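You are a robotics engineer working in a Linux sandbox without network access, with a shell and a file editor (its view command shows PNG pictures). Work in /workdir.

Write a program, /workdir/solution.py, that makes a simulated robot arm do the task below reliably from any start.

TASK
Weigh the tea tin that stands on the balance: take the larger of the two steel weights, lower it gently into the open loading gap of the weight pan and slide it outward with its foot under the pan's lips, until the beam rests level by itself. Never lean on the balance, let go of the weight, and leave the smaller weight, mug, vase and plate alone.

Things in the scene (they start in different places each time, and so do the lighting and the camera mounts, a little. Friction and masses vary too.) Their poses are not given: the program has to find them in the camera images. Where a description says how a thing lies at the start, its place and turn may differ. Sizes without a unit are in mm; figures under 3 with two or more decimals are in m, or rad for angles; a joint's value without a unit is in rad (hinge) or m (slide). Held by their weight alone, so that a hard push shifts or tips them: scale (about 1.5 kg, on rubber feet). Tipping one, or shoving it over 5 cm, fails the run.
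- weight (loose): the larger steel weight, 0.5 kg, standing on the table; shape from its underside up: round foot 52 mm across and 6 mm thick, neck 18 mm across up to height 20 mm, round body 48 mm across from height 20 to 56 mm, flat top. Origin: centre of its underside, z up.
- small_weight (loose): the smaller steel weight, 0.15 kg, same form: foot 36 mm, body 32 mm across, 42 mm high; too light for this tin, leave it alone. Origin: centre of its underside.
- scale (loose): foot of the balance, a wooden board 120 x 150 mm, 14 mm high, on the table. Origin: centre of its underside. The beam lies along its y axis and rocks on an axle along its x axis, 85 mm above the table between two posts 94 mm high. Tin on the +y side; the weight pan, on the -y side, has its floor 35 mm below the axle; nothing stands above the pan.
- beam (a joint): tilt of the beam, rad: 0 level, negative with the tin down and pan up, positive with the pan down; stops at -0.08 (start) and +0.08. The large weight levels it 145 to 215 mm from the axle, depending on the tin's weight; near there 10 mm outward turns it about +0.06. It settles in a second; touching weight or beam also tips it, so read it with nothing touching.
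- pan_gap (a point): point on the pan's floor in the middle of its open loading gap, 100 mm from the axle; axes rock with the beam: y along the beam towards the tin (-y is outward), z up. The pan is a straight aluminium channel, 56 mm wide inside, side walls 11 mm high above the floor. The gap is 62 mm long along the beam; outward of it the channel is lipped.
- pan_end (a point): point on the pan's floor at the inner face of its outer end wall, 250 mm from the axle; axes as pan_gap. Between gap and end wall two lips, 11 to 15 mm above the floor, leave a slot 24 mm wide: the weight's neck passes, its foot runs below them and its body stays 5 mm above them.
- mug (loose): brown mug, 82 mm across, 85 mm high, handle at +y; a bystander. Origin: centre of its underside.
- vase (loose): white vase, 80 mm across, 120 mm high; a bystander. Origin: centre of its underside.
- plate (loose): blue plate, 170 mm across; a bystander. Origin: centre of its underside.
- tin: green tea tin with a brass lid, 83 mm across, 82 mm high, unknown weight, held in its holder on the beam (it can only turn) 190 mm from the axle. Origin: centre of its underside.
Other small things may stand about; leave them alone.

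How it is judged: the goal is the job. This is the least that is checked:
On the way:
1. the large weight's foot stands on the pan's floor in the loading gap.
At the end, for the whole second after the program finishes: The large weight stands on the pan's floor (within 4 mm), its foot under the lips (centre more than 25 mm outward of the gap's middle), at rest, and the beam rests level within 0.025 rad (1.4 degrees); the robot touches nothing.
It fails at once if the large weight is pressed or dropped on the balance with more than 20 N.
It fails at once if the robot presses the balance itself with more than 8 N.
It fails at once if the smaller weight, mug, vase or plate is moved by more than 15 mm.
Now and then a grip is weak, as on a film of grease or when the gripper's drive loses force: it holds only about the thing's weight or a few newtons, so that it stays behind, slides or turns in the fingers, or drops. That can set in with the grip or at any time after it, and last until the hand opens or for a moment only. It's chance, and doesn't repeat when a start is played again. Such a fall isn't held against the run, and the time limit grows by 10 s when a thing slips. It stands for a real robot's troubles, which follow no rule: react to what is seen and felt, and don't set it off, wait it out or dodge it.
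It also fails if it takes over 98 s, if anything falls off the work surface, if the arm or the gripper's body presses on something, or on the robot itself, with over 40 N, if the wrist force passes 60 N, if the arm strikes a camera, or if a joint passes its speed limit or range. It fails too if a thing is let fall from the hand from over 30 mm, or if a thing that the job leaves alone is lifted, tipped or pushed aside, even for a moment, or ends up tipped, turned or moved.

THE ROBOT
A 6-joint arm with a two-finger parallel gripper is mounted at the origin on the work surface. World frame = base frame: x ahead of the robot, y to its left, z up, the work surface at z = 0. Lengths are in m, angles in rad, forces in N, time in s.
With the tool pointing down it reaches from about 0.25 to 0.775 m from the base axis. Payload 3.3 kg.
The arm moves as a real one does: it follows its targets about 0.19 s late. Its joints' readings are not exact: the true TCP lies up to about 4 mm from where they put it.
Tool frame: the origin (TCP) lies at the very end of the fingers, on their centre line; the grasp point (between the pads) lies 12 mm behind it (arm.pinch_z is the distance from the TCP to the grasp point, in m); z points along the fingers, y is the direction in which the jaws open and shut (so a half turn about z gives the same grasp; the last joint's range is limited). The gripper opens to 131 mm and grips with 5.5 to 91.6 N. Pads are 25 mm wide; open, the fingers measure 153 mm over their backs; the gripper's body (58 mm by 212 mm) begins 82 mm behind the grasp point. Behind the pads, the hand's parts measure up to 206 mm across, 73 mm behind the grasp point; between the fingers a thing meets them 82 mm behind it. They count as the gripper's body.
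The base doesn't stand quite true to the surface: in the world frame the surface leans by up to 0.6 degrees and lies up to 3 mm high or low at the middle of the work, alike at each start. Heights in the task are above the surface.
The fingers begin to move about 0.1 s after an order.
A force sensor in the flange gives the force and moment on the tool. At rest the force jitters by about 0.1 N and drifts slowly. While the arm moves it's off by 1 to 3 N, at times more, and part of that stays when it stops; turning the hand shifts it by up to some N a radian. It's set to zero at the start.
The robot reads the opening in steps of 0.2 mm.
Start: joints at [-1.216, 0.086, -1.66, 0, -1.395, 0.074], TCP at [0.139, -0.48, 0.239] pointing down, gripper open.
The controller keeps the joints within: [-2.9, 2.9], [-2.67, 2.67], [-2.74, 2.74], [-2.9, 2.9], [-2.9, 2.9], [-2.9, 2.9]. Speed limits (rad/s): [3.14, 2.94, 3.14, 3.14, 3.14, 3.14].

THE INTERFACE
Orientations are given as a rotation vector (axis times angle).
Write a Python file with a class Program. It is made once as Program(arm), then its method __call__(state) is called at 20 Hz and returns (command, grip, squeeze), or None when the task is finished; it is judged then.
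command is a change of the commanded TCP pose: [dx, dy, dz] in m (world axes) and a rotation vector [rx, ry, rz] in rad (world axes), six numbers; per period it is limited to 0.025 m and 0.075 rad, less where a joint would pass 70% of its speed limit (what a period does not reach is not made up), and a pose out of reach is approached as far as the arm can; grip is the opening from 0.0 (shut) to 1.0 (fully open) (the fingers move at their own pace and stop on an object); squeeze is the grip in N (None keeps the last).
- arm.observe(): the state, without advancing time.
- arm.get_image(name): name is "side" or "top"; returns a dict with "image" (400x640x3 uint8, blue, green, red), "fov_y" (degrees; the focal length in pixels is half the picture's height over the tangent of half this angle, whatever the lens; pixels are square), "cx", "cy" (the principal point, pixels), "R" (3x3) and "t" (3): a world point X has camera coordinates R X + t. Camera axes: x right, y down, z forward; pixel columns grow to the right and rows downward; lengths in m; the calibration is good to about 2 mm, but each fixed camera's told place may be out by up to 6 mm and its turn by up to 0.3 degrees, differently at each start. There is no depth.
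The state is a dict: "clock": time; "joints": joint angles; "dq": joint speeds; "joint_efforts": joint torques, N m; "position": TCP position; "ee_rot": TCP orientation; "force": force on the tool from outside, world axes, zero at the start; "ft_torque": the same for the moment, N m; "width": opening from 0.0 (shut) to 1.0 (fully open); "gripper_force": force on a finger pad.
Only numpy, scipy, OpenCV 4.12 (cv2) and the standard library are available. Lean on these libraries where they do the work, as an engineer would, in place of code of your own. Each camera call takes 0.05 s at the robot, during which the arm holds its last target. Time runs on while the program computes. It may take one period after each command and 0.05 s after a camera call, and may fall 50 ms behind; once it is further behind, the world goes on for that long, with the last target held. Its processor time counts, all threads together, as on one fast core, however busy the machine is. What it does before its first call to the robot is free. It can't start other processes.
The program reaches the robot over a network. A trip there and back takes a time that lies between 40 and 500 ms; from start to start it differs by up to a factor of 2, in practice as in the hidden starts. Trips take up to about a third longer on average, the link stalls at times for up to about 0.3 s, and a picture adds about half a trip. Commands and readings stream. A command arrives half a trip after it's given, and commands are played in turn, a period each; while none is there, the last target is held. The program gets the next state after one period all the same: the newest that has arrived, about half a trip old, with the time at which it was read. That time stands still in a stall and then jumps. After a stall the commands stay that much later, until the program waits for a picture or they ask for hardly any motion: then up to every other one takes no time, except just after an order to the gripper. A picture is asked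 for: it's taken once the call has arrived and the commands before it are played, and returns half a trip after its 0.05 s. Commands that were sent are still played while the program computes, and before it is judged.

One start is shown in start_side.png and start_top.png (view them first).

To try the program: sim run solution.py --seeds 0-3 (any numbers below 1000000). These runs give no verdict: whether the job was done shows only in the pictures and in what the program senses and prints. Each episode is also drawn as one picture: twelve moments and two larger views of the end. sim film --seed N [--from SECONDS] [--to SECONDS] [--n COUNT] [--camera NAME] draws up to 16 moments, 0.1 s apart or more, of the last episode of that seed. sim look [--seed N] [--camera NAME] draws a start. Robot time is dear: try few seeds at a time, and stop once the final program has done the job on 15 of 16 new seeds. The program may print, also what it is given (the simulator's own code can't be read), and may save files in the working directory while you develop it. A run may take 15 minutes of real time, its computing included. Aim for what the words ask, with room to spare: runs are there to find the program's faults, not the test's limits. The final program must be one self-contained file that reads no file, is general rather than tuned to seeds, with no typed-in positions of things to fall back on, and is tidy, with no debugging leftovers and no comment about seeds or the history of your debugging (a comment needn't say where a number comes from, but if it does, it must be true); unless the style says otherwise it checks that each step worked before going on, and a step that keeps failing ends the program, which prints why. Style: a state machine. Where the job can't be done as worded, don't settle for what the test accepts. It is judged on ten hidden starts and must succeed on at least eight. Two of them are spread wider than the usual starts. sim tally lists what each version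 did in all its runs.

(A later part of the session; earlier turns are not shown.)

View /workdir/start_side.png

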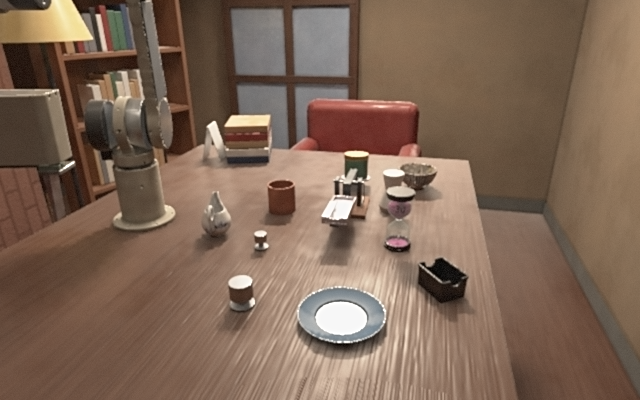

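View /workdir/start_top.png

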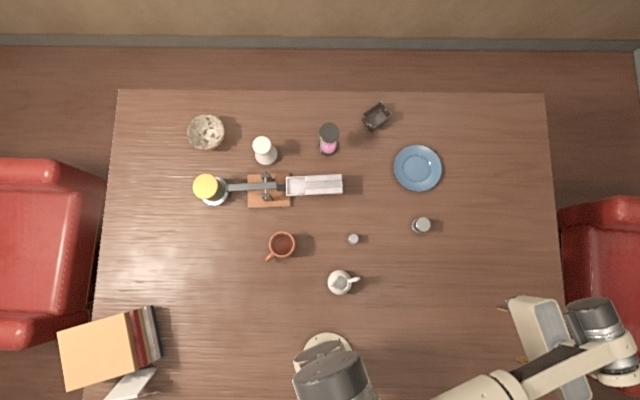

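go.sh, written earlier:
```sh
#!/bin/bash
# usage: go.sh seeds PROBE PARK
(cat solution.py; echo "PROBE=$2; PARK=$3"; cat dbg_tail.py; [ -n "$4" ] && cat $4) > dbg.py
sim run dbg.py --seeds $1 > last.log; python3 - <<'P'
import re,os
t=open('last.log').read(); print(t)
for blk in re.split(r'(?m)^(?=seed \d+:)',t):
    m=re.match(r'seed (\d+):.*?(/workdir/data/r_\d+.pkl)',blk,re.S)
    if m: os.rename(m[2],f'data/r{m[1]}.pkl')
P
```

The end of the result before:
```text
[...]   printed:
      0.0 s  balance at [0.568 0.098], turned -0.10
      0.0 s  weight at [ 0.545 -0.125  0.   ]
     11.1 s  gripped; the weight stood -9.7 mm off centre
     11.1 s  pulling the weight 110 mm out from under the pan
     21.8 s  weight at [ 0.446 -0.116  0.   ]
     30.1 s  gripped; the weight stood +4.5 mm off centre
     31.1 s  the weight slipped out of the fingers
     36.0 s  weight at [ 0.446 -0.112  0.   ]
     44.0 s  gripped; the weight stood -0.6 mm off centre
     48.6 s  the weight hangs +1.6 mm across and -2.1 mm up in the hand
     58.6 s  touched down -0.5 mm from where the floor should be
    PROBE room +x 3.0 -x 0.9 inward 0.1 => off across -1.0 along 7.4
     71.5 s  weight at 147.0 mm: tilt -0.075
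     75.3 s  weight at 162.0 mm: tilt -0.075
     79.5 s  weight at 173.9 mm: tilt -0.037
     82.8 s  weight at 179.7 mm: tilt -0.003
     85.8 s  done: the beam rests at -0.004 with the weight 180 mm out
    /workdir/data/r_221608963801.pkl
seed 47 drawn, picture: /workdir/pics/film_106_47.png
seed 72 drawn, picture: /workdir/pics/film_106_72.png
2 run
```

```bash
cd /workdir && cat solution.py
```

```bash
cd /workdir && sim tally; cat go.sh; cat st.py; ls
```

```text
"""Weigh the tea tin: put the large weight into the pan and slide it until the beam rests level.

The top camera finds the balance, the weight and whatever is in the way. The side camera, aligned
to the top one on the pan, lines the held weight up with the loading gap and reads the beam's tilt.
Once the weight stands in the gap the hand lets go and pushes it along with one finger, so that
the balance carries nothing but the weight. The tilt is read with both fingers clear.

States:  locate -> survey -> approach -> grip -> lift -> carry -> aim -> lower -> let_go
         -> slide <-> read -> withdraw.
Detours: pull_out (the weight stands under the pan), back_out (its foot met the gap's rim),
         retreat (it was lost: look again), cage (it already stands in the pan).

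Units are m, rad, N and s. Positions of things are as the top camera sees them; adding
Program.bias turns them into the arm's.
"""
import copy
import itertools
from collections import Counter, deque, namedtuple

import cv2
import numpy as np
from scipy import ndimage, optimize, spatial
from scipy.spatial.transform import Rotation

# The balance. Beam frame: origin on the axle, y towards the tin, z up.
AXLE_HEIGHT = 0.085
TILT_AT_STOP = -0.08
TILT_PER_METRE = 6.0                                 # of the weight's travel, near level
PAN_FLOOR, PAN_WALL_TOP, PAN_LIP_TOP, PAN_BOTTOM, BAR_BOTTOM = -0.035, -0.024, -0.020, -0.0385, -0.0455
PAN_HALF_WIDTH, BAR_HALF_WIDTH = 0.033, 0.012
PAN_INNER_END, PAN_OUTER_END = 0.065, 0.255          # from the axle, like all "reach" values
PAN_BOX = (-PAN_HALF_WIDTH, -PAN_OUTER_END, PAN_BOTTOM), (PAN_HALF_WIDTH, -PAN_INNER_END, PAN_LIP_TOP)
BAR_BOX = (-BAR_HALF_WIDTH, -PAN_OUTER_END, BAR_BOTTOM), (BAR_HALF_WIDTH, -0.036, PAN_BOTTOM)
GAP_REACH = 0.1025                                   # the slot leaves more room outward than inward
FIRST_REACH, MIN_REACH, MAX_REACH = 0.147, 0.135, 0.222

# The weights.
BODY_RADIUS, FOOT_RADIUS, WEIGHT_HEIGHT, WEIGHT_LOAD = 0.024, 0.026, 0.056, 4.9
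SMALL_RADIUS, SMALL_HEIGHT = 0.016, 0.042

# Heights of the bystanders; anything not recognised is taken to be tall.
PLATE_HEIGHT, MUG_HEIGHT, TALL = 0.025, 0.085, 0.14

# The hand.
MAX_OPENING = 0.131
WRIST_LENGTH = 0.36
FLANGE_LENGTH = 0.247                                # from the force sensor to the fingertips
TIP_HEIGHT = 0.028                                   # fingertips above the weight's underside
CAGE_OPENING = 0.062                                 # leaves the weight free between the fingers
SQUEEZE = 35.0
TRAVEL_HEIGHT = 0.18
TEST_LIFT = 0.035                                    # a weight that stays behind leaves the fingers
STANDOFF = 0.10                                      # the hand's straight run towards and from a grasp

PERIOD = 0.05
TIME_LIMIT = 98.0
LEVEL_AIM, LEVEL_ACCEPT = 0.007, 0.013
UP = np.array([0.0, 0.0, 1.0])


class Failure(Exception):
    """The job cannot be carried on; the message says why."""


class Slipped(Exception):
    """The fingers have lost the weight."""


# ---------------------------------------------------------------------------------- geometry

def grid(*axes):
    """All combinations of the given coordinates, along the last axis of the result."""
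    return np.stack(np.meshgrid(*axes, indexing="ij"), axis=-1)


def box_points(low, high, spacing=0.006):
    """Points that fill a box, its faces included."""
    axes = [np.linspace(a, b, int((b - a) / spacing) + 2) for a, b in zip(low, high)]
    return grid(*axes).reshape(-1, 3)


def box_corners(low, high):
    return grid(*zip(low, high)).reshape(-1, 3)


def heading(angle):
    return np.array([np.cos(angle), np.sin(angle), 0.0])


def line(start, end):
    return np.linspace(start, end, 5)


def arcs(radius, height, first, last, count):
    """A level arc about the z axis, cut into short strokes."""
    ends = np.linspace(first, last, count + 1)
    angle = np.linspace(ends[:-1], ends[1:], 5, axis=1)
    return np.stack([radius * np.cos(angle), radius * np.sin(angle), np.full_like(angle, height)], -1)


def hand_rotation(yaw, lean=0.0):
    """Hand pointing down, its x axis at `yaw`, its wrist leaning towards that side by `lean`."""
    return Rotation.from_euler("ZYX", [yaw, lean, np.pi])


class Balance:
    """Where the balance stands, and the conversions between the beam's frame and the world."""

    def __init__(self, x, y, yaw):
        self.axle = np.array([x, y, AXLE_HEIGHT])
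        self.yaw = yaw

    def rotation(self, tilt=TILT_AT_STOP):
        return Rotation.from_euler("ZX", [self.yaw, tilt])

    def to_world(self, points, tilt=TILT_AT_STOP):
        return np.asarray(points) @ self.rotation(tilt).as_matrix().T + self.axle

    def to_beam(self, points, tilt=TILT_AT_STOP):
        return (points - self.axle) @ self.rotation(tilt).as_matrix()

    def distance_from_pan(self, points):
        """Level distance to the pan's outline; zero under or over it."""
        local = self.to_beam(points, 0.0)
        across = np.abs(local[..., 0]) - PAN_HALF_WIDTH
        along = np.maximum(-local[..., 1] - PAN_OUTER_END, local[..., 1] + PAN_INNER_END)
        return np.hypot(np.maximum(across, 0), np.maximum(along, 0))

    def solid(self):
        """Points that fill the balance."""
        beam = [box_points(*PAN_BOX), box_points(*BAR_BOX),
                box_points((-0.012, -0.036, -0.04), (0.012, 0.14, 0.02), 0.01),
                box_points((-0.05, 0.14, -0.04), (0.05, 0.24, 0.06), 0.015)]
        foot = [box_points((-0.06, -0.075, -0.075), (0.06, 0.075, -0.071), 0.01),
                box_points((-0.046, -0.012, -0.071), (0.046, 0.012, 0.01), 0.01)]
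        return np.vstack([self.to_world(np.vstack(beam)), self.to_world(np.vstack(foot), 0.0)])


def pan_outline():
    """The pan's edges as strokes: its rim seen from above, and the lower edges of its end.

    The bright top spills over its edges in the pictures, so the rim is drawn a little large.
    """
    def crosswise(first, last, reach, z):
        return line((first, -reach, z), (last, -reach, z))

    spill = 0.0012
    rim, end = [], []
    for side in (-1, 1):
        x = side * (PAN_HALF_WIDTH + spill / 2)
        rim.append(line((x, -0.070, PAN_WALL_TOP), (x, -0.125, PAN_WALL_TOP)))
        rim += [line((x, -reach, PAN_LIP_TOP), (x, -reach - 0.034, PAN_LIP_TOP)) for reach in (0.136, 0.176, 0.216)]
        rim.append(crosswise(side * 0.003, side * 0.029, PAN_INNER_END, PAN_WALL_TOP + spill))
        rim.append(crosswise(side * 0.014, side * 0.030, PAN_OUTER_END, PAN_LIP_TOP - spill))
        end.append(crosswise(side * 0.014, side * 0.030, PAN_OUTER_END, PAN_BOTTOM))
    end += [crosswise(-0.009, 0.009, PAN_OUTER_END, z) for z in (PAN_WALL_TOP - spill, PAN_BOTTOM, BAR_BOTTOM)]
    return np.array(rim), np.array(end)


PAN_RIM, PAN_END = pan_outline()
BEAM_EDGES = np.array([line((x, y, 0.003), (x, y + 0.03, 0.003)) for x in (-0.013, 0.013) for y in (0.02, 0.055, 0.09)])
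WEIGHT_TOP = arcs(BODY_RADIUS, WEIGHT_HEIGHT - 0.001, 0, 2 * np.pi, 12)


def weight_outline(towards_eye, with_foot=True):
    """The standing weight's edges about its underside's centre, as seen obliquely, and their shading.

    Level faces mirror the lights and flanks the table. The shading of a stroke is +1 where the
    picture is brighter above it, -1 where it is brighter below, and 0 where that depends on the ground.
    """
    front = np.arctan2(towards_eye[1], towards_eye[0])

    def rim(radius, height, first, last, count):
        return arcs(radius, height, front + np.radians(first), front + np.radians(last), count)

    flanks = [line(flank + z * UP, flank + (z + 0.012) * UP) for z in (0.024, 0.039)
              for flank in (BODY_RADIUS * heading(front - np.pi / 2), BODY_RADIUS * heading(front + np.pi / 2))]
    parts = [(rim(BODY_RADIUS, WEIGHT_HEIGHT - 0.001, -90, 90, 8), 1), (rim(BODY_RADIUS, WEIGHT_HEIGHT, 90, 270, 8), 0),
             (flanks, 0), (rim(BODY_RADIUS, 0.0205, -80, 80, 8), -1)]
    if with_foot:
        parts += [(rim(FOOT_RADIUS, 0.0055, -72, 72, 6), 1), (rim(FOOT_RADIUS, 0.0, -72, 72, 6), 0),
                  (rim(FOOT_RADIUS, 0.0055, 72, 126, 2), 0), (rim(FOOT_RADIUS, 0.0055, -126, -72, 2), 0)]
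    return (np.concatenate([strokes for strokes, _ in parts]),
            np.concatenate([np.full(len(strokes), shading) for strokes, shading in parts]))


def hand_boxes(opening):
    """Corners, in the tool frame, of the room that fingers closing on the weight, body and wrist take."""
    inner, outer = BODY_RADIUS, opening / 2 + 0.011
    return [((-0.0125, inner, -0.085), (0.0125, outer, 0.0)),
            ((-0.0125, -outer, -0.085), (0.0125, -inner, 0.0)),
            ((-0.029, -0.106, -0.21), (0.029, 0.106, -0.085)),
            ((-0.06, -0.11, -0.43), (0.06, 0.11, -0.29))]


# ---------------------------------------------------------------------------------- perception

class View:
    """One picture with its calibration."""

    def __init__(self, shot, shift=(0.0, 0.0)):
        self.image = shot["image"].astype(np.float32)
        self.R, self.t = np.asarray(shot["R"]), np.asarray(shot["t"])
        self.eye = -self.R.T @ self.t
        self.focal = len(self.image) / 2 / np.tan(np.radians(shot["fov_y"]) / 2)
        self.centre = np.array([shot["cx"], shot["cy"]]) + shift
        smooth = cv2.GaussianBlur(self.image, (0, 0), 0.75)
        self.gradients = [cv2.Sobel(smooth, -1, dx, 1 - dx, ksize=1, scale=0.5) for dx in (1, 0)]

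    def change_since(self, earlier):
        """A view whose edges are those that came or went since an earlier picture."""
        change = copy.copy(self)
        change.gradients = [now - then for now, then in zip(self.gradients, earlier.gradients)]
        return change

    def project(self, points):
        camera = points @ self.R.T + self.t
        return camera[..., :2] / camera[..., 2:] * self.focal + self.centre

    @staticmethod
    def lookup(layer, pixels, interpolation=cv2.INTER_LINEAR):
        flat = pixels.reshape(len(pixels), -1, 2).astype(np.float32)
        values = cv2.remap(layer, flat, None, interpolation, borderMode=cv2.BORDER_REPLICATE)
        return values.reshape(pixels.shape[:-1] + layer.shape[2:])

    def edges(self, strokes, shift=0.0, shading=0):
        """Strength of the colour step across each stroke; compressed, so that no stroke rules.

        A step that goes against the stroke's expected shading counts against it.
        """
        pixels = self.project(strokes) + shift
        tangent = np.gradient(pixels, axis=-2)
        tangent /= np.linalg.norm(tangent, axis=-1, keepdims=True)
        gx, gy = (self.lookup(layer, pixels, cv2.INTER_CUBIC) for layer in self.gradients)
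        step = (gx * tangent[..., 1:] - gy * tangent[..., :1]).mean(axis=-2)
        return np.sqrt(np.linalg.norm(step, axis=-1)) * np.where(shading * step.sum(axis=-1) < 0, -0.5, 1.0)

    def uncovered(self, strokes, solids):
        """Which strokes lie clear of the pictures of some convex solids, given by their corners."""
        cover = np.zeros(self.image.shape[:2], np.uint8)
        for corners in solids:
            hull = cv2.convexHull(np.round(self.project(corners)).astype(np.int32))
            cv2.fillConvexPoly(cover, hull, 1)
        cover = cv2.dilate(cover, np.ones((3, 3), np.uint8))
        return self.lookup(cover, self.project(strokes), cv2.INTER_NEAREST).max(axis=-1) == 0


def best_fit(score, *axes):
    """Maximise `score`, which rates rows of parameters: first on a grid, then between its nodes."""
    nodes = grid(*axes).reshape(-1, len(axes))
    start = nodes[np.argmax(score(nodes))]
    steps = np.array([axis[1] - axis[0] for axis in axes])
    simplex = np.vstack([np.zeros(len(axes)), 0.6 * np.eye(len(axes))])
    result = optimize.minimize(lambda u: -score((start + u * steps)[None])[0], simplex[0], method="Nelder-Mead",
                               options=dict(initial_simplex=simplex, xatol=0.03, fatol=0.02))
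    return start + result.x * steps, -result.fun


def span(half, step):
    return np.arange(-half, half + step / 2, step)


class TableMap:
    """The top picture's warmth of colour, relative to the wood's, laid out over the work area."""

    CELL = 0.004

    def __init__(self, top):
        self.top = top
        self.cells = grid(np.arange(0.16, 0.90, self.CELL), np.arange(-0.56, 0.56, self.CELL), [0.0])[:, :, 0]
        blue, green, red = cv2.split(top.image)
        ratios = (red - blue) / (red + blue + 10), (red - green) / (red + green + 10)
        self.warmth, self.redness = (ratio / np.median(self.at_height(ratio, 0.0)) for ratio in ratios)
        self.grey = np.clip(1 - np.abs(self.warmth - 0.2) / 0.8, 0, 1)

    def at_height(self, layer, height):
        return self.top.lookup(layer.astype(np.float32), self.top.project(self.cells + height * UP))

    def offsets(self, half):
        return grid(span(half, self.CELL), span(half, self.CELL))


def balanced_kernel(inside, around):
    return (inside / inside.sum() - around / around.sum()).astype(np.float32)


def find_balance(table, side):
    """The balance, and the pixel shift that makes the side camera agree with the top one about it.

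    The grey pan is matched first; then its edges are fitted with the beam at either end.
    """
    grey = table.at_height(table.grey, 0.075)
    middle = (PAN_INNER_END + PAN_OUTER_END) / 2
    half_length = PAN_OUTER_END - middle
    offsets = table.offsets(0.12)
    matches = []
    for yaw in np.radians(np.arange(0, 180, 4)):
        across, along = np.abs(offsets @ heading(yaw)[:2]), np.abs(offsets @ heading(yaw + np.pi / 2)[:2])
        pan = (across < PAN_HALF_WIDTH) & (along < half_length)
        border = (across < PAN_HALF_WIDTH + 0.014) & (along < half_length + 0.014) & ~pan
        match = cv2.filter2D(grey, -1, balanced_kernel(pan, border))
        matches.append((match.max(), yaw, match.argmax()))
    quality, yaw, cell = max(matches)
    if quality < 0.45:
        raise Failure("the balance's pan is not to be seen")
    centre = table.cells.reshape(-1, 3)[cell]

    def placed(change, turn):
        axle = centre + middle * heading(turn + change[2] + np.pi / 2)
        return Balance(axle[0] + change[0], axle[1] + change[1], turn + change[2])

    def fitted(turn):
        strokes = np.concatenate([PAN_RIM, BEAM_EDGES])
        change, top_quality = best_fit(
            lambda rows: table.top.edges(np.array([placed(row, turn).to_world(strokes) for row in rows])).mean(-1),
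            span(0.004, 0.002), span(0.004, 0.002), span(0.045, 0.015))
        balance = placed(change, turn)
        outline = balance.to_world(np.concatenate([PAN_RIM, PAN_END]))
        shift, side_quality = best_fit(lambda rows: side.edges(outline, rows[:, None, None]).mean(-1),
                                       span(10, 1), span(10, 1))
        return top_quality + side_quality, balance, shift

    return max(fitted(yaw), fitted(yaw - np.pi), key=lambda fit: fit[0])[1:]


def read_tilt(side, balance):
< truncated lines 327-734 >
...ere())
            if not blocked():
                return True
        way_back = start - position
        yield from self.glide(self.state["position"] + 0.007 * way_back / np.linalg.norm(way_back))
        return False

    def set_opening(self, opening):
        self.opening, self.carrying = opening, False
        if not (yield from self.wait(2.5, lambda: abs(self.width() - opening) < 0.002)):
            raise Failure("the fingers do not open")

    def pose_in_pan(self, reach, tilt=TILT_AT_STOP, lift=0.0):
        """The hand's pose, jaws along the beam, around a weight `lift` above the pan's floor."""
        tip = np.array([0.0, -reach, PAN_FLOOR + TIP_HEIGHT + lift]) - self.hold - self.nudge
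        return self.balance.to_world(tip, tilt) + self.bias, self.balance.rotation(tilt) * hand_rotation(0.0)

    # ---- levelling

    def resting_tilt(self):
        """Watch the beam until it has stopped swinging."""
        yield from self.wait(0.5)
        last = self.tilt if self.tilt < TILT_AT_STOP + 0.004 else np.inf    # still on its stop: one look will do
        for _ in range(8):
            tilt = read_tilt(self.side_view(), self.balance) - self.tilt_error
            if abs(tilt - last) < 0.003:
                return tilt
            last = tilt
            yield from self.wait(0.2)
        raise Failure("the beam does not come to rest")

    def choose_next_reach(self):
        """A beam on a stop only tells which way to go; a free one also how far."""
        at_stop = abs(self.tilt) > 0.075
        step = -np.sign(self.tilt) * 0.015 if at_stop else -0.95 * self.tilt / TILT_PER_METRE
        self.next_reach = np.clip(self.reach + step, MIN_REACH, MAX_REACH)
        if self.next_reach == self.reach:
            raise Failure("the beam does not level anywhere along the pan")

    # ---- states

    def locate(self):
        """Find the balance, and align the two cameras on its raised pan."""
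        yield self.command()
        top, shot = View(self.arm.get_image("top")), self.arm.get_image("side")
        self.balance, self.side_shift = find_balance(TableMap(top), View(shot))
        side = View(shot, self.side_shift)
        self.first_views = self.views = top, side
        self.tilt_error = read_tilt(side, self.balance) - TILT_AT_STOP
        if abs(self.tilt_error) > 0.02:
            raise Failure("the two cameras do not agree about the balance")
        # The cameras are equally good, so the truth is taken to lie halfway between them.
        metres_per_pixel = np.linalg.norm(self.balance.axle - side.eye) / side.focal
        self.bias = 0.5 * self.side_shift[0] * metres_per_pixel * side.R[0] * (1, 1, 0)
        self.say(f"balance at {self.balance.axle[:2].round(3)}, turned {self.balance.yaw:+.2f}")
        return self.survey

    def survey(self):
        """Find the weight and the bystanders, with the arm out of the pictures."""
        on_pan = None
        if self.visits["survey"] > 1:
            yield from self.glide(self.position + max(0.0, TRAVEL_HEIGHT - self.position[2]) * UP)
            yield from self.move(*self.park, speed=0.5)
            self.views = View(self.arm.get_image("top")), self.side_view()
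            on_pan = find_weight_on_pan(self.views, self.first_views, self.balance)
        if on_pan is not None and abs(on_pan[0]) < 0.004 and on_pan[2] < PAN_FLOOR + 0.005:
            self.say("the weight stands in the loading gap")
            self.hold, self.nudge = np.zeros(3), np.zeros(3)
            self.tilt, self.reach, self.next_reach = TILT_AT_STOP, -on_pan[1], FIRST_REACH
            return self.cage
        table, side = TableMap(self.views[0]), self.views[1]
        small = find_small_weight(table)
        self.weight = find_standing_weight(table, side, small) if on_pan is None else self.balance.to_world(on_pan)
        if self.weight is None:
            self.weight = find_weight_under_pan(table, side, self.balance, small)
        if self.weight is None:
            raise Failure("the large weight is not to be seen standing anywhere; it may have toppled")
        self.bystanders = find_bystanders(table, self.balance, self.weight, small)
        self.obstacles = np.vstack([self.bystanders, self.balance.solid()])
        self.say(f"weight at {self.weight.round(3)}")
        return self.approach

    def approach(self):
        """Bring the open fingers around the weight."""
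        self.grasp = grasp = plan_grasp(self.weight, self.balance, self.obstacles)
        tip = grasp.tip + self.bias
        standoff = tip - grasp.rotation.apply([0, 0, STANDOFF if grasp.lean else 0.045])
        self.opening = grasp.opening
        yield from self.glide(np.append(standoff[:2], TRAVEL_HEIGHT), grasp.rotation, speed=0.5)
        yield from self.move(standoff, speed=0.25)
        yield from self.wait(0.2)
        if not (yield from self.guarded_move(tip, speed=0.05)):
            self.say("the fingers met something on their way to the weight")
            return self.retreat
        return self.grip

    def grip(self):
        """Close slowly; the opening at which the first finger touches shows the cameras' error."""
        yield from self.settle()
        yield from self.wait(0.3)
        self.empty_force, empty_moment = self.mean("force"), self.mean("ft_torque")
        pad_axis, jaw_axis = self.rotation.apply([(1, 0, 0), (0, 1, 0)])
        free_width = touch_width = self.width()
        pushes = []
        while self.opening > 0 and len(pushes) < 3 and self.width() > 2 * BODY_RADIUS:
            self.opening = max(self.opening - 0.001, 0.0)
            yield self.command()
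            if not pushes:
                free_width, touch_width = touch_width, self.width()
            if self.state["gripper_force"] > 0.1:
                pushes.append((self.state["ft_torque"] - empty_moment) @ pad_axis)
        self.opening = 0.0
        yield from self.wait(1.2, lambda: self.state["gripper_force"] > 0.8 * SQUEEZE)
        if not self.holding():
            self.say("the fingers missed the weight")
            return self.retreat
        self.carrying = True
        off_centre = -np.sign(sum(pushes)) * max(0.0, (free_width + touch_width) / 2 - self.width()) / 2
        self.bias = self.bias + off_centre * jaw_axis
        self.weight = self.weight - off_centre * jaw_axis
        self.say(f"gripped; the weight stood {1000 * off_centre:+.1f} mm off centre")
        under_pan = self.weight[2] < 0.03 and self.balance.distance_from_pan(self.weight) < FOOT_RADIUS + 0.01
        return self.pull_out if under_pan or self.grasp.lean else self.lift

    def pull_out(self):
        """Draw the weight along the table until the pan is no longer over it."""
        move = plan_pull(self.weight, self.grasp, self.balance, self.bystanders, self.obstacles)
        self.say(f"pulling the weight {1000 * np.linalg.norm(move):.0f} mm out from under the pan")
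        moved = yield from self.guarded_move(self.position + move, speed=0.06, limit=15.0)
        self.weight = self.weight + move
        return self.lift if moved and not self.grasp.lean else self.retreat

    def lift(self):
        """Raise the weight and feel whether it came along."""
        yield from self.move(self.position + TEST_LIFT * UP, speed=0.06)
        yield from self.wait(0.25)
        load = (self.empty_force - self.mean("force"))[2]
        if load < 0.65 * WEIGHT_LOAD:
            self.say(f"the weight stayed behind (load {load:.1f} N)")
            return self.retreat
        return self.carry

    def carry(self):
        """Take the weight, as low as is safe, to a place beside the loading gap."""
        self.hold, self.nudge, self.missed, self.aimed = np.zeros(3), np.zeros(3), [], False
        stops, height = plan_carry(self.weight, self.balance, self.obstacles)
        height += TIP_HEIGHT
        yield from self.glide(np.append(self.position[:2], height), speed=0.2)
        for stop in stops:
            yield from self.glide(stop + self.bias + height * UP, hand_rotation(self.balance.yaw), speed=0.25)
        over_gap, _ = self.pose_in_pan(GAP_REACH, lift=0.031)
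        self.beside = np.append(self.position[:2], max(height, over_gap[2]))
        yield from self.glide(self.beside, speed=0.2)
        return self.aim

    def aim(self):
        """See where the weight really hangs, and bring it over the middle of the gap."""
        yield from self.settle()
        side = self.side_view()
        search = span(0.012, 0.0015), np.arange(-0.027, 0.0061, 0.0015)
        (across, up), _ = self.see_held_weight(side, *search)
        if not self.aimed:
            self.bias = self.bias + self.error_along_pads(side, across)
            (across, up), _ = self.see_held_weight(side, *search)
        self.say(f"the weight hangs {1000 * across:+.1f} mm across and {1000 * up:+.1f} mm up in the hand")
        if up < self.hold[2] - 0.005:                # it has slid down, which explains any earlier miss
            self.nudge, self.missed = np.zeros(3), []
        self.aimed, self.hold = True, np.array([self.hold[0] if self.missed else across, 0.0, up])
        over_gap, rotation = self.pose_in_pan(GAP_REACH, lift=0.028)
        if over_gap[2] > self.position[2] + 0.004:
            yield from self.glide(np.append(self.position[:2], over_gap[2]), speed=0.05)
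            return self.aim
        yield from self.glide(np.append(over_gap[:2], self.position[2]), rotation, speed=0.2)
        yield from self.move(*self.pose_in_pan(GAP_REACH, lift=0.018), speed=0.08)
        return self.lower

    def lower(self):
        """Let the weight down until the pan takes its load, and check that this is the floor."""
        yield from self.wait(0.25)
        self.free_wrench = self.mean("force"), self.mean("ft_torque")
        floor, _ = self.pose_in_pan(GAP_REACH)
        up = self.balance.rotation().apply(UP)
        while (self.state["force"] - self.free_wrench[0])[2] < 2.0:
            lift = (self.position - floor) @ up
            if lift < -0.009:
                self.say("the weight did not meet the pan")
                return self.retreat
            yield self.command(self.position - up * PERIOD * (0.004 if lift > 0.0045 else 0.0013))
        lift = (self.state["position"] - floor) @ up
        yield self.command(floor + lift * up)
        self.say(f"touched down {1000 * lift:+.1f} mm from where the floor should be")
        if lift > 0.006 and not self.slid_onto_floor(lift):
            return self.back_out
        self.hold[2] -= lift
        return self.let_go

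    def back_out(self):
        """The foot met the gap's rim, or slipped: feel on which side, lift it off and aim again."""
        self.say("the foot is not on the floor; lifting it off")
        yield from self.wait(0.4)
        to_beam = self.balance.rotation().inv()
        force = to_beam.apply(self.mean("force") - self.free_wrench[0])
        moment = to_beam.apply(self.mean("ft_torque") - self.free_wrench[1])
        lever = FLANGE_LENGTH + TIP_HEIGHT
        across, along = -moment[1] - lever * force[0], moment[0] - lever * force[1]
        step = (np.array([np.copysign(0.0025, across), 0, 0]) if abs(across) > 0.7 * abs(along)
                else np.array([0, np.copysign(0.004, along), 0]))
        self.missed.append(self.nudge)
        while any(np.allclose(self.nudge, missed) for missed in self.missed):
            self.nudge = self.nudge + step
        yield from self.move(self.position + TEST_LIFT * UP, speed=0.06)
        yield from self.wait(0.25)
        if (self.mean("force") - self.free_wrench[0])[2] > 0.5 * WEIGHT_LOAD:
            self.say("the weight stayed behind on the pan")
            return self.retreat
        yield from self.glide(np.append(self.beside[:2], max(self.beside[2], self.position[2])), speed=0.2)
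        return self.aim

    def let_go(self):
        """Open the fingers a little, so that the weight stands free between them."""
        yield from self.set_opening(CAGE_OPENING)
        self.hold[2] = max(self.hold[2], -0.003)
        self.tilt, self.reach, self.next_reach = TILT_AT_STOP, GAP_REACH, FIRST_REACH
        yield from self.glide(*self.pose_in_pan(self.reach), speed=0.05)
        return self.slide

    def slide(self):
        """Push the weight to its next place with one finger, then draw that finger back."""
        lift = max(self.tilt, 0.0) * self.reach      # room for a low pan to rise
        play = np.sign(self.next_reach - self.reach) * (self.width() / 2 - BODY_RADIUS)
        yield from self.glide(*self.pose_in_pan(self.reach + 0.6 * play, self.tilt, lift), speed=0.05)
        start = self.position
        end, rotation = self.pose_in_pan(self.next_reach + play, self.tilt, lift)
        if (yield from self.guarded_move(end, rotation, speed=0.03, limit=9.0)):
            yield from self.settle()
            self.reach = self.next_reach
        else:
            self.jams += 1
            if self.jams > 2:
                raise Failure("the weight is jammed in the pan")
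            self.say("the weight resists the push")
            self.reach += np.sign(play) * max(0.0, np.linalg.norm(self.state["position"] - start) - 0.4 * abs(play))
        yield from self.move(*self.pose_in_pan(self.reach, self.tilt, lift), speed=0.05)
        return self.read

    def read(self):
        """Read the free beam and decide on the next push."""
        self.tilt = yield from self.resting_tilt()
        self.say(f"weight at {1000 * self.reach:.1f} mm: tilt {self.tilt:+.3f}")
        if abs(self.tilt) < (LEVEL_AIM if self.state["clock"] < TIME_LIMIT - 15 else LEVEL_ACCEPT):
            return self.withdraw
        self.choose_next_reach()
        return self.slide

    def withdraw(self):
        """Take the hand away and read the beam once more."""
        yield from self.move(*self.pose_in_pan(self.reach, self.tilt, 0.09), speed=0.12)
        self.tilt = yield from self.resting_tilt()
        if abs(self.tilt) < LEVEL_ACCEPT:
            self.say(f"done: the beam rests at {self.tilt:+.3f} with the weight {1000 * self.reach:.0f} mm out")
            return None
        self.choose_next_reach()
        return self.cage

    def cage(self):
        """Put the open fingers around the weight that stands in the pan."""
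        above, rotation = self.pose_in_pan(self.reach, self.tilt, 0.045)
        self.opening = 0.07
        yield from self.glide(np.append(above[:2], TRAVEL_HEIGHT), rotation, speed=0.5)
        yield from self.move(above, speed=0.2)
        yield from self.wait(0.2)
        if not (yield from self.guarded_move(*self.pose_in_pan(self.reach, self.tilt), speed=0.025, limit=4.0)):
            return self.retreat
        return self.slide

    def retreat(self):
        """Open the hand and back it out, to look at the scene afresh."""
        yield from self.set_opening(max(self.opening, CAGE_OPENING))
        yield from self.glide(self.position - self.rotation.apply([0, 0, STANDOFF]), speed=0.15)
        return self.survey
```

```text
versions 1-3: 81 runs
version 4, dbg.py: 4 runs, on seeds 0-3; peak wrist force 7 N, highest fall 0 mm, largest shift of a thing to be left alone 0 mm
version 5, dbg.py: 4 runs, on seeds 4-7; peak wrist force 8 N, highest fall 0 mm, largest shift of a thing to be left alone 0 mm
version 6, dbg.py: 2 runs, on seeds 12,23; peak wrist force 11 N, highest fall 0 mm, largest shift of a thing to be left alone 0 mm
version 7, dbg.py: 1 runs, on seeds 30; peak wrist force 10 N, highest fall 22 mm, largest shift of a thing to be left alone 11 mm
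version 8, dbg.py: 1 runs, on seeds 31; peak wrist force 8 N, highest fall 1 mm, largest shift of a thing to be left alone 0 mm
version 9, dbg.py: 1 runs, on seeds 32; peak wrist force 16 N, highest fall 2 mm, largest shift of a thing to be left alone 0 mm
version 10, dbg.py: 1 runs, on seeds 33; peak wrist force 8 N, highest fall 13 mm, largest shift of a thing to be left alone 0 mm
version 11, dbg.py: 2 runs, on seeds 34,38; peak wrist force 6 N, highest fall 6 mm, largest shift of a thing to be left alone 0 mm
version 12, dbg.py: 1 runs, on seeds 35; peak wrist force 6 N, highest fall 57 mm, largest shift of a thing to be left alone 0 mm
version 13, dbg.py: 2 runs, on seeds 36-37; peak wrist force 6 N, highest fall 0 mm, largest shift of a thing to be left alone 0 mm
version 14, dbg.py: 4 runs, on seeds 40-43; peak wrist force 8 N, highest fall 0 mm, largest shift of a thing to be left alone 0 mm
version 15, dbg.py: 2 runs, on seeds 47,72; peak wrist force 16 N, highest fall 0 mm, largest shift of a thing to be left alone 0 mm
The program as it stands hasn't run.
#!/bin/bash
# usage: go.sh seeds PROBE PARK
(cat solution.py; echo "PROBE=$2; PARK=$3"; cat dbg_tail.py; [ -n "$4" ] && cat $4) > dbg.py
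sim run dbg.py --seeds $1 > last.log; python3 - <<'P'
import re,os
t=open('last.log').read(); print(t)
for blk in re.split(r'(?m)^(?=seed \d+:)',t):
    m=re.match(r'seed (\d+):.*?(/workdir/data/r_\d+.pkl)',blk,re.S)
    if m: os.rename(m[2],f'data/r{m[1]}.pkl')
P
import pickle,sys,numpy as np,itertools
for k in sys.argv[1:]:
    d=pickle.load(open(f'data/r{k}.pkl','rb')); G=[(n,list(g)) for n,g in itertools.groupby(d['log'],lambda l:l['step'])]; o=[]
    for i,(n,g) in enumerate(G):
        F=np.array([l['force'] for l in g])
        if n=='grip':
            m0=np.mean([l['ft_torque'] for l in g[3:8]],0); gf=[l for l in g if l['gripper_force']>0]; mm=[l for l in g[8:] if np.linalg.norm(l['ft_torque']-m0)>.12]
            o.append('grip gf %s mom %s'%([(round(l['width']*131,1),round(l['gripper_force'],1)) for l in gf[:2]],[(round(l['width']*131,1),round(float(np.linalg.norm(l['ft_torque']-m0)),2)) for l in mm[:2]]))
        if n=='lower' and i+1<len(G):
            F2=np.array([l['force'] for l in G[i+1][1]]); b=F[:5].mean(0); o.append('noise %.1f touch %.1f'%((F[:-12,2]-b[2]).max() if len(F)>14 else -1,(F2[:,2]-b[2]).max()))
    dev=[np.linalg.norm(np.array([l['force'] for l in g])-g[0]['force'],axis=1).max() for n,g in G if n=='slide']
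    print(k,*o,'push %.1f'%max(dev,default=0))
W.pkl
cache.pkl
cap.log
cap.py
data
dbg.py
dbg_tail.py
exp.py
go.sh
h2.py
held.py
inj.py
inj2.py
inj3.py
inj_m.py
last.log
lg.py
o2.py
o3.py
o4.py
o5.py
off.log
off.py
p0.py
p1.py
p2.py
p3.py
pics
poses.pkl
pp.py
sh.pkl
solution.py
st.py
start_side.png
start_top.png
syn.py
tin.py
v.py
w.py
z.png
z1.png
z2.png
zoom.py
zs.png
zside.png
zt.png
ztop.png
```

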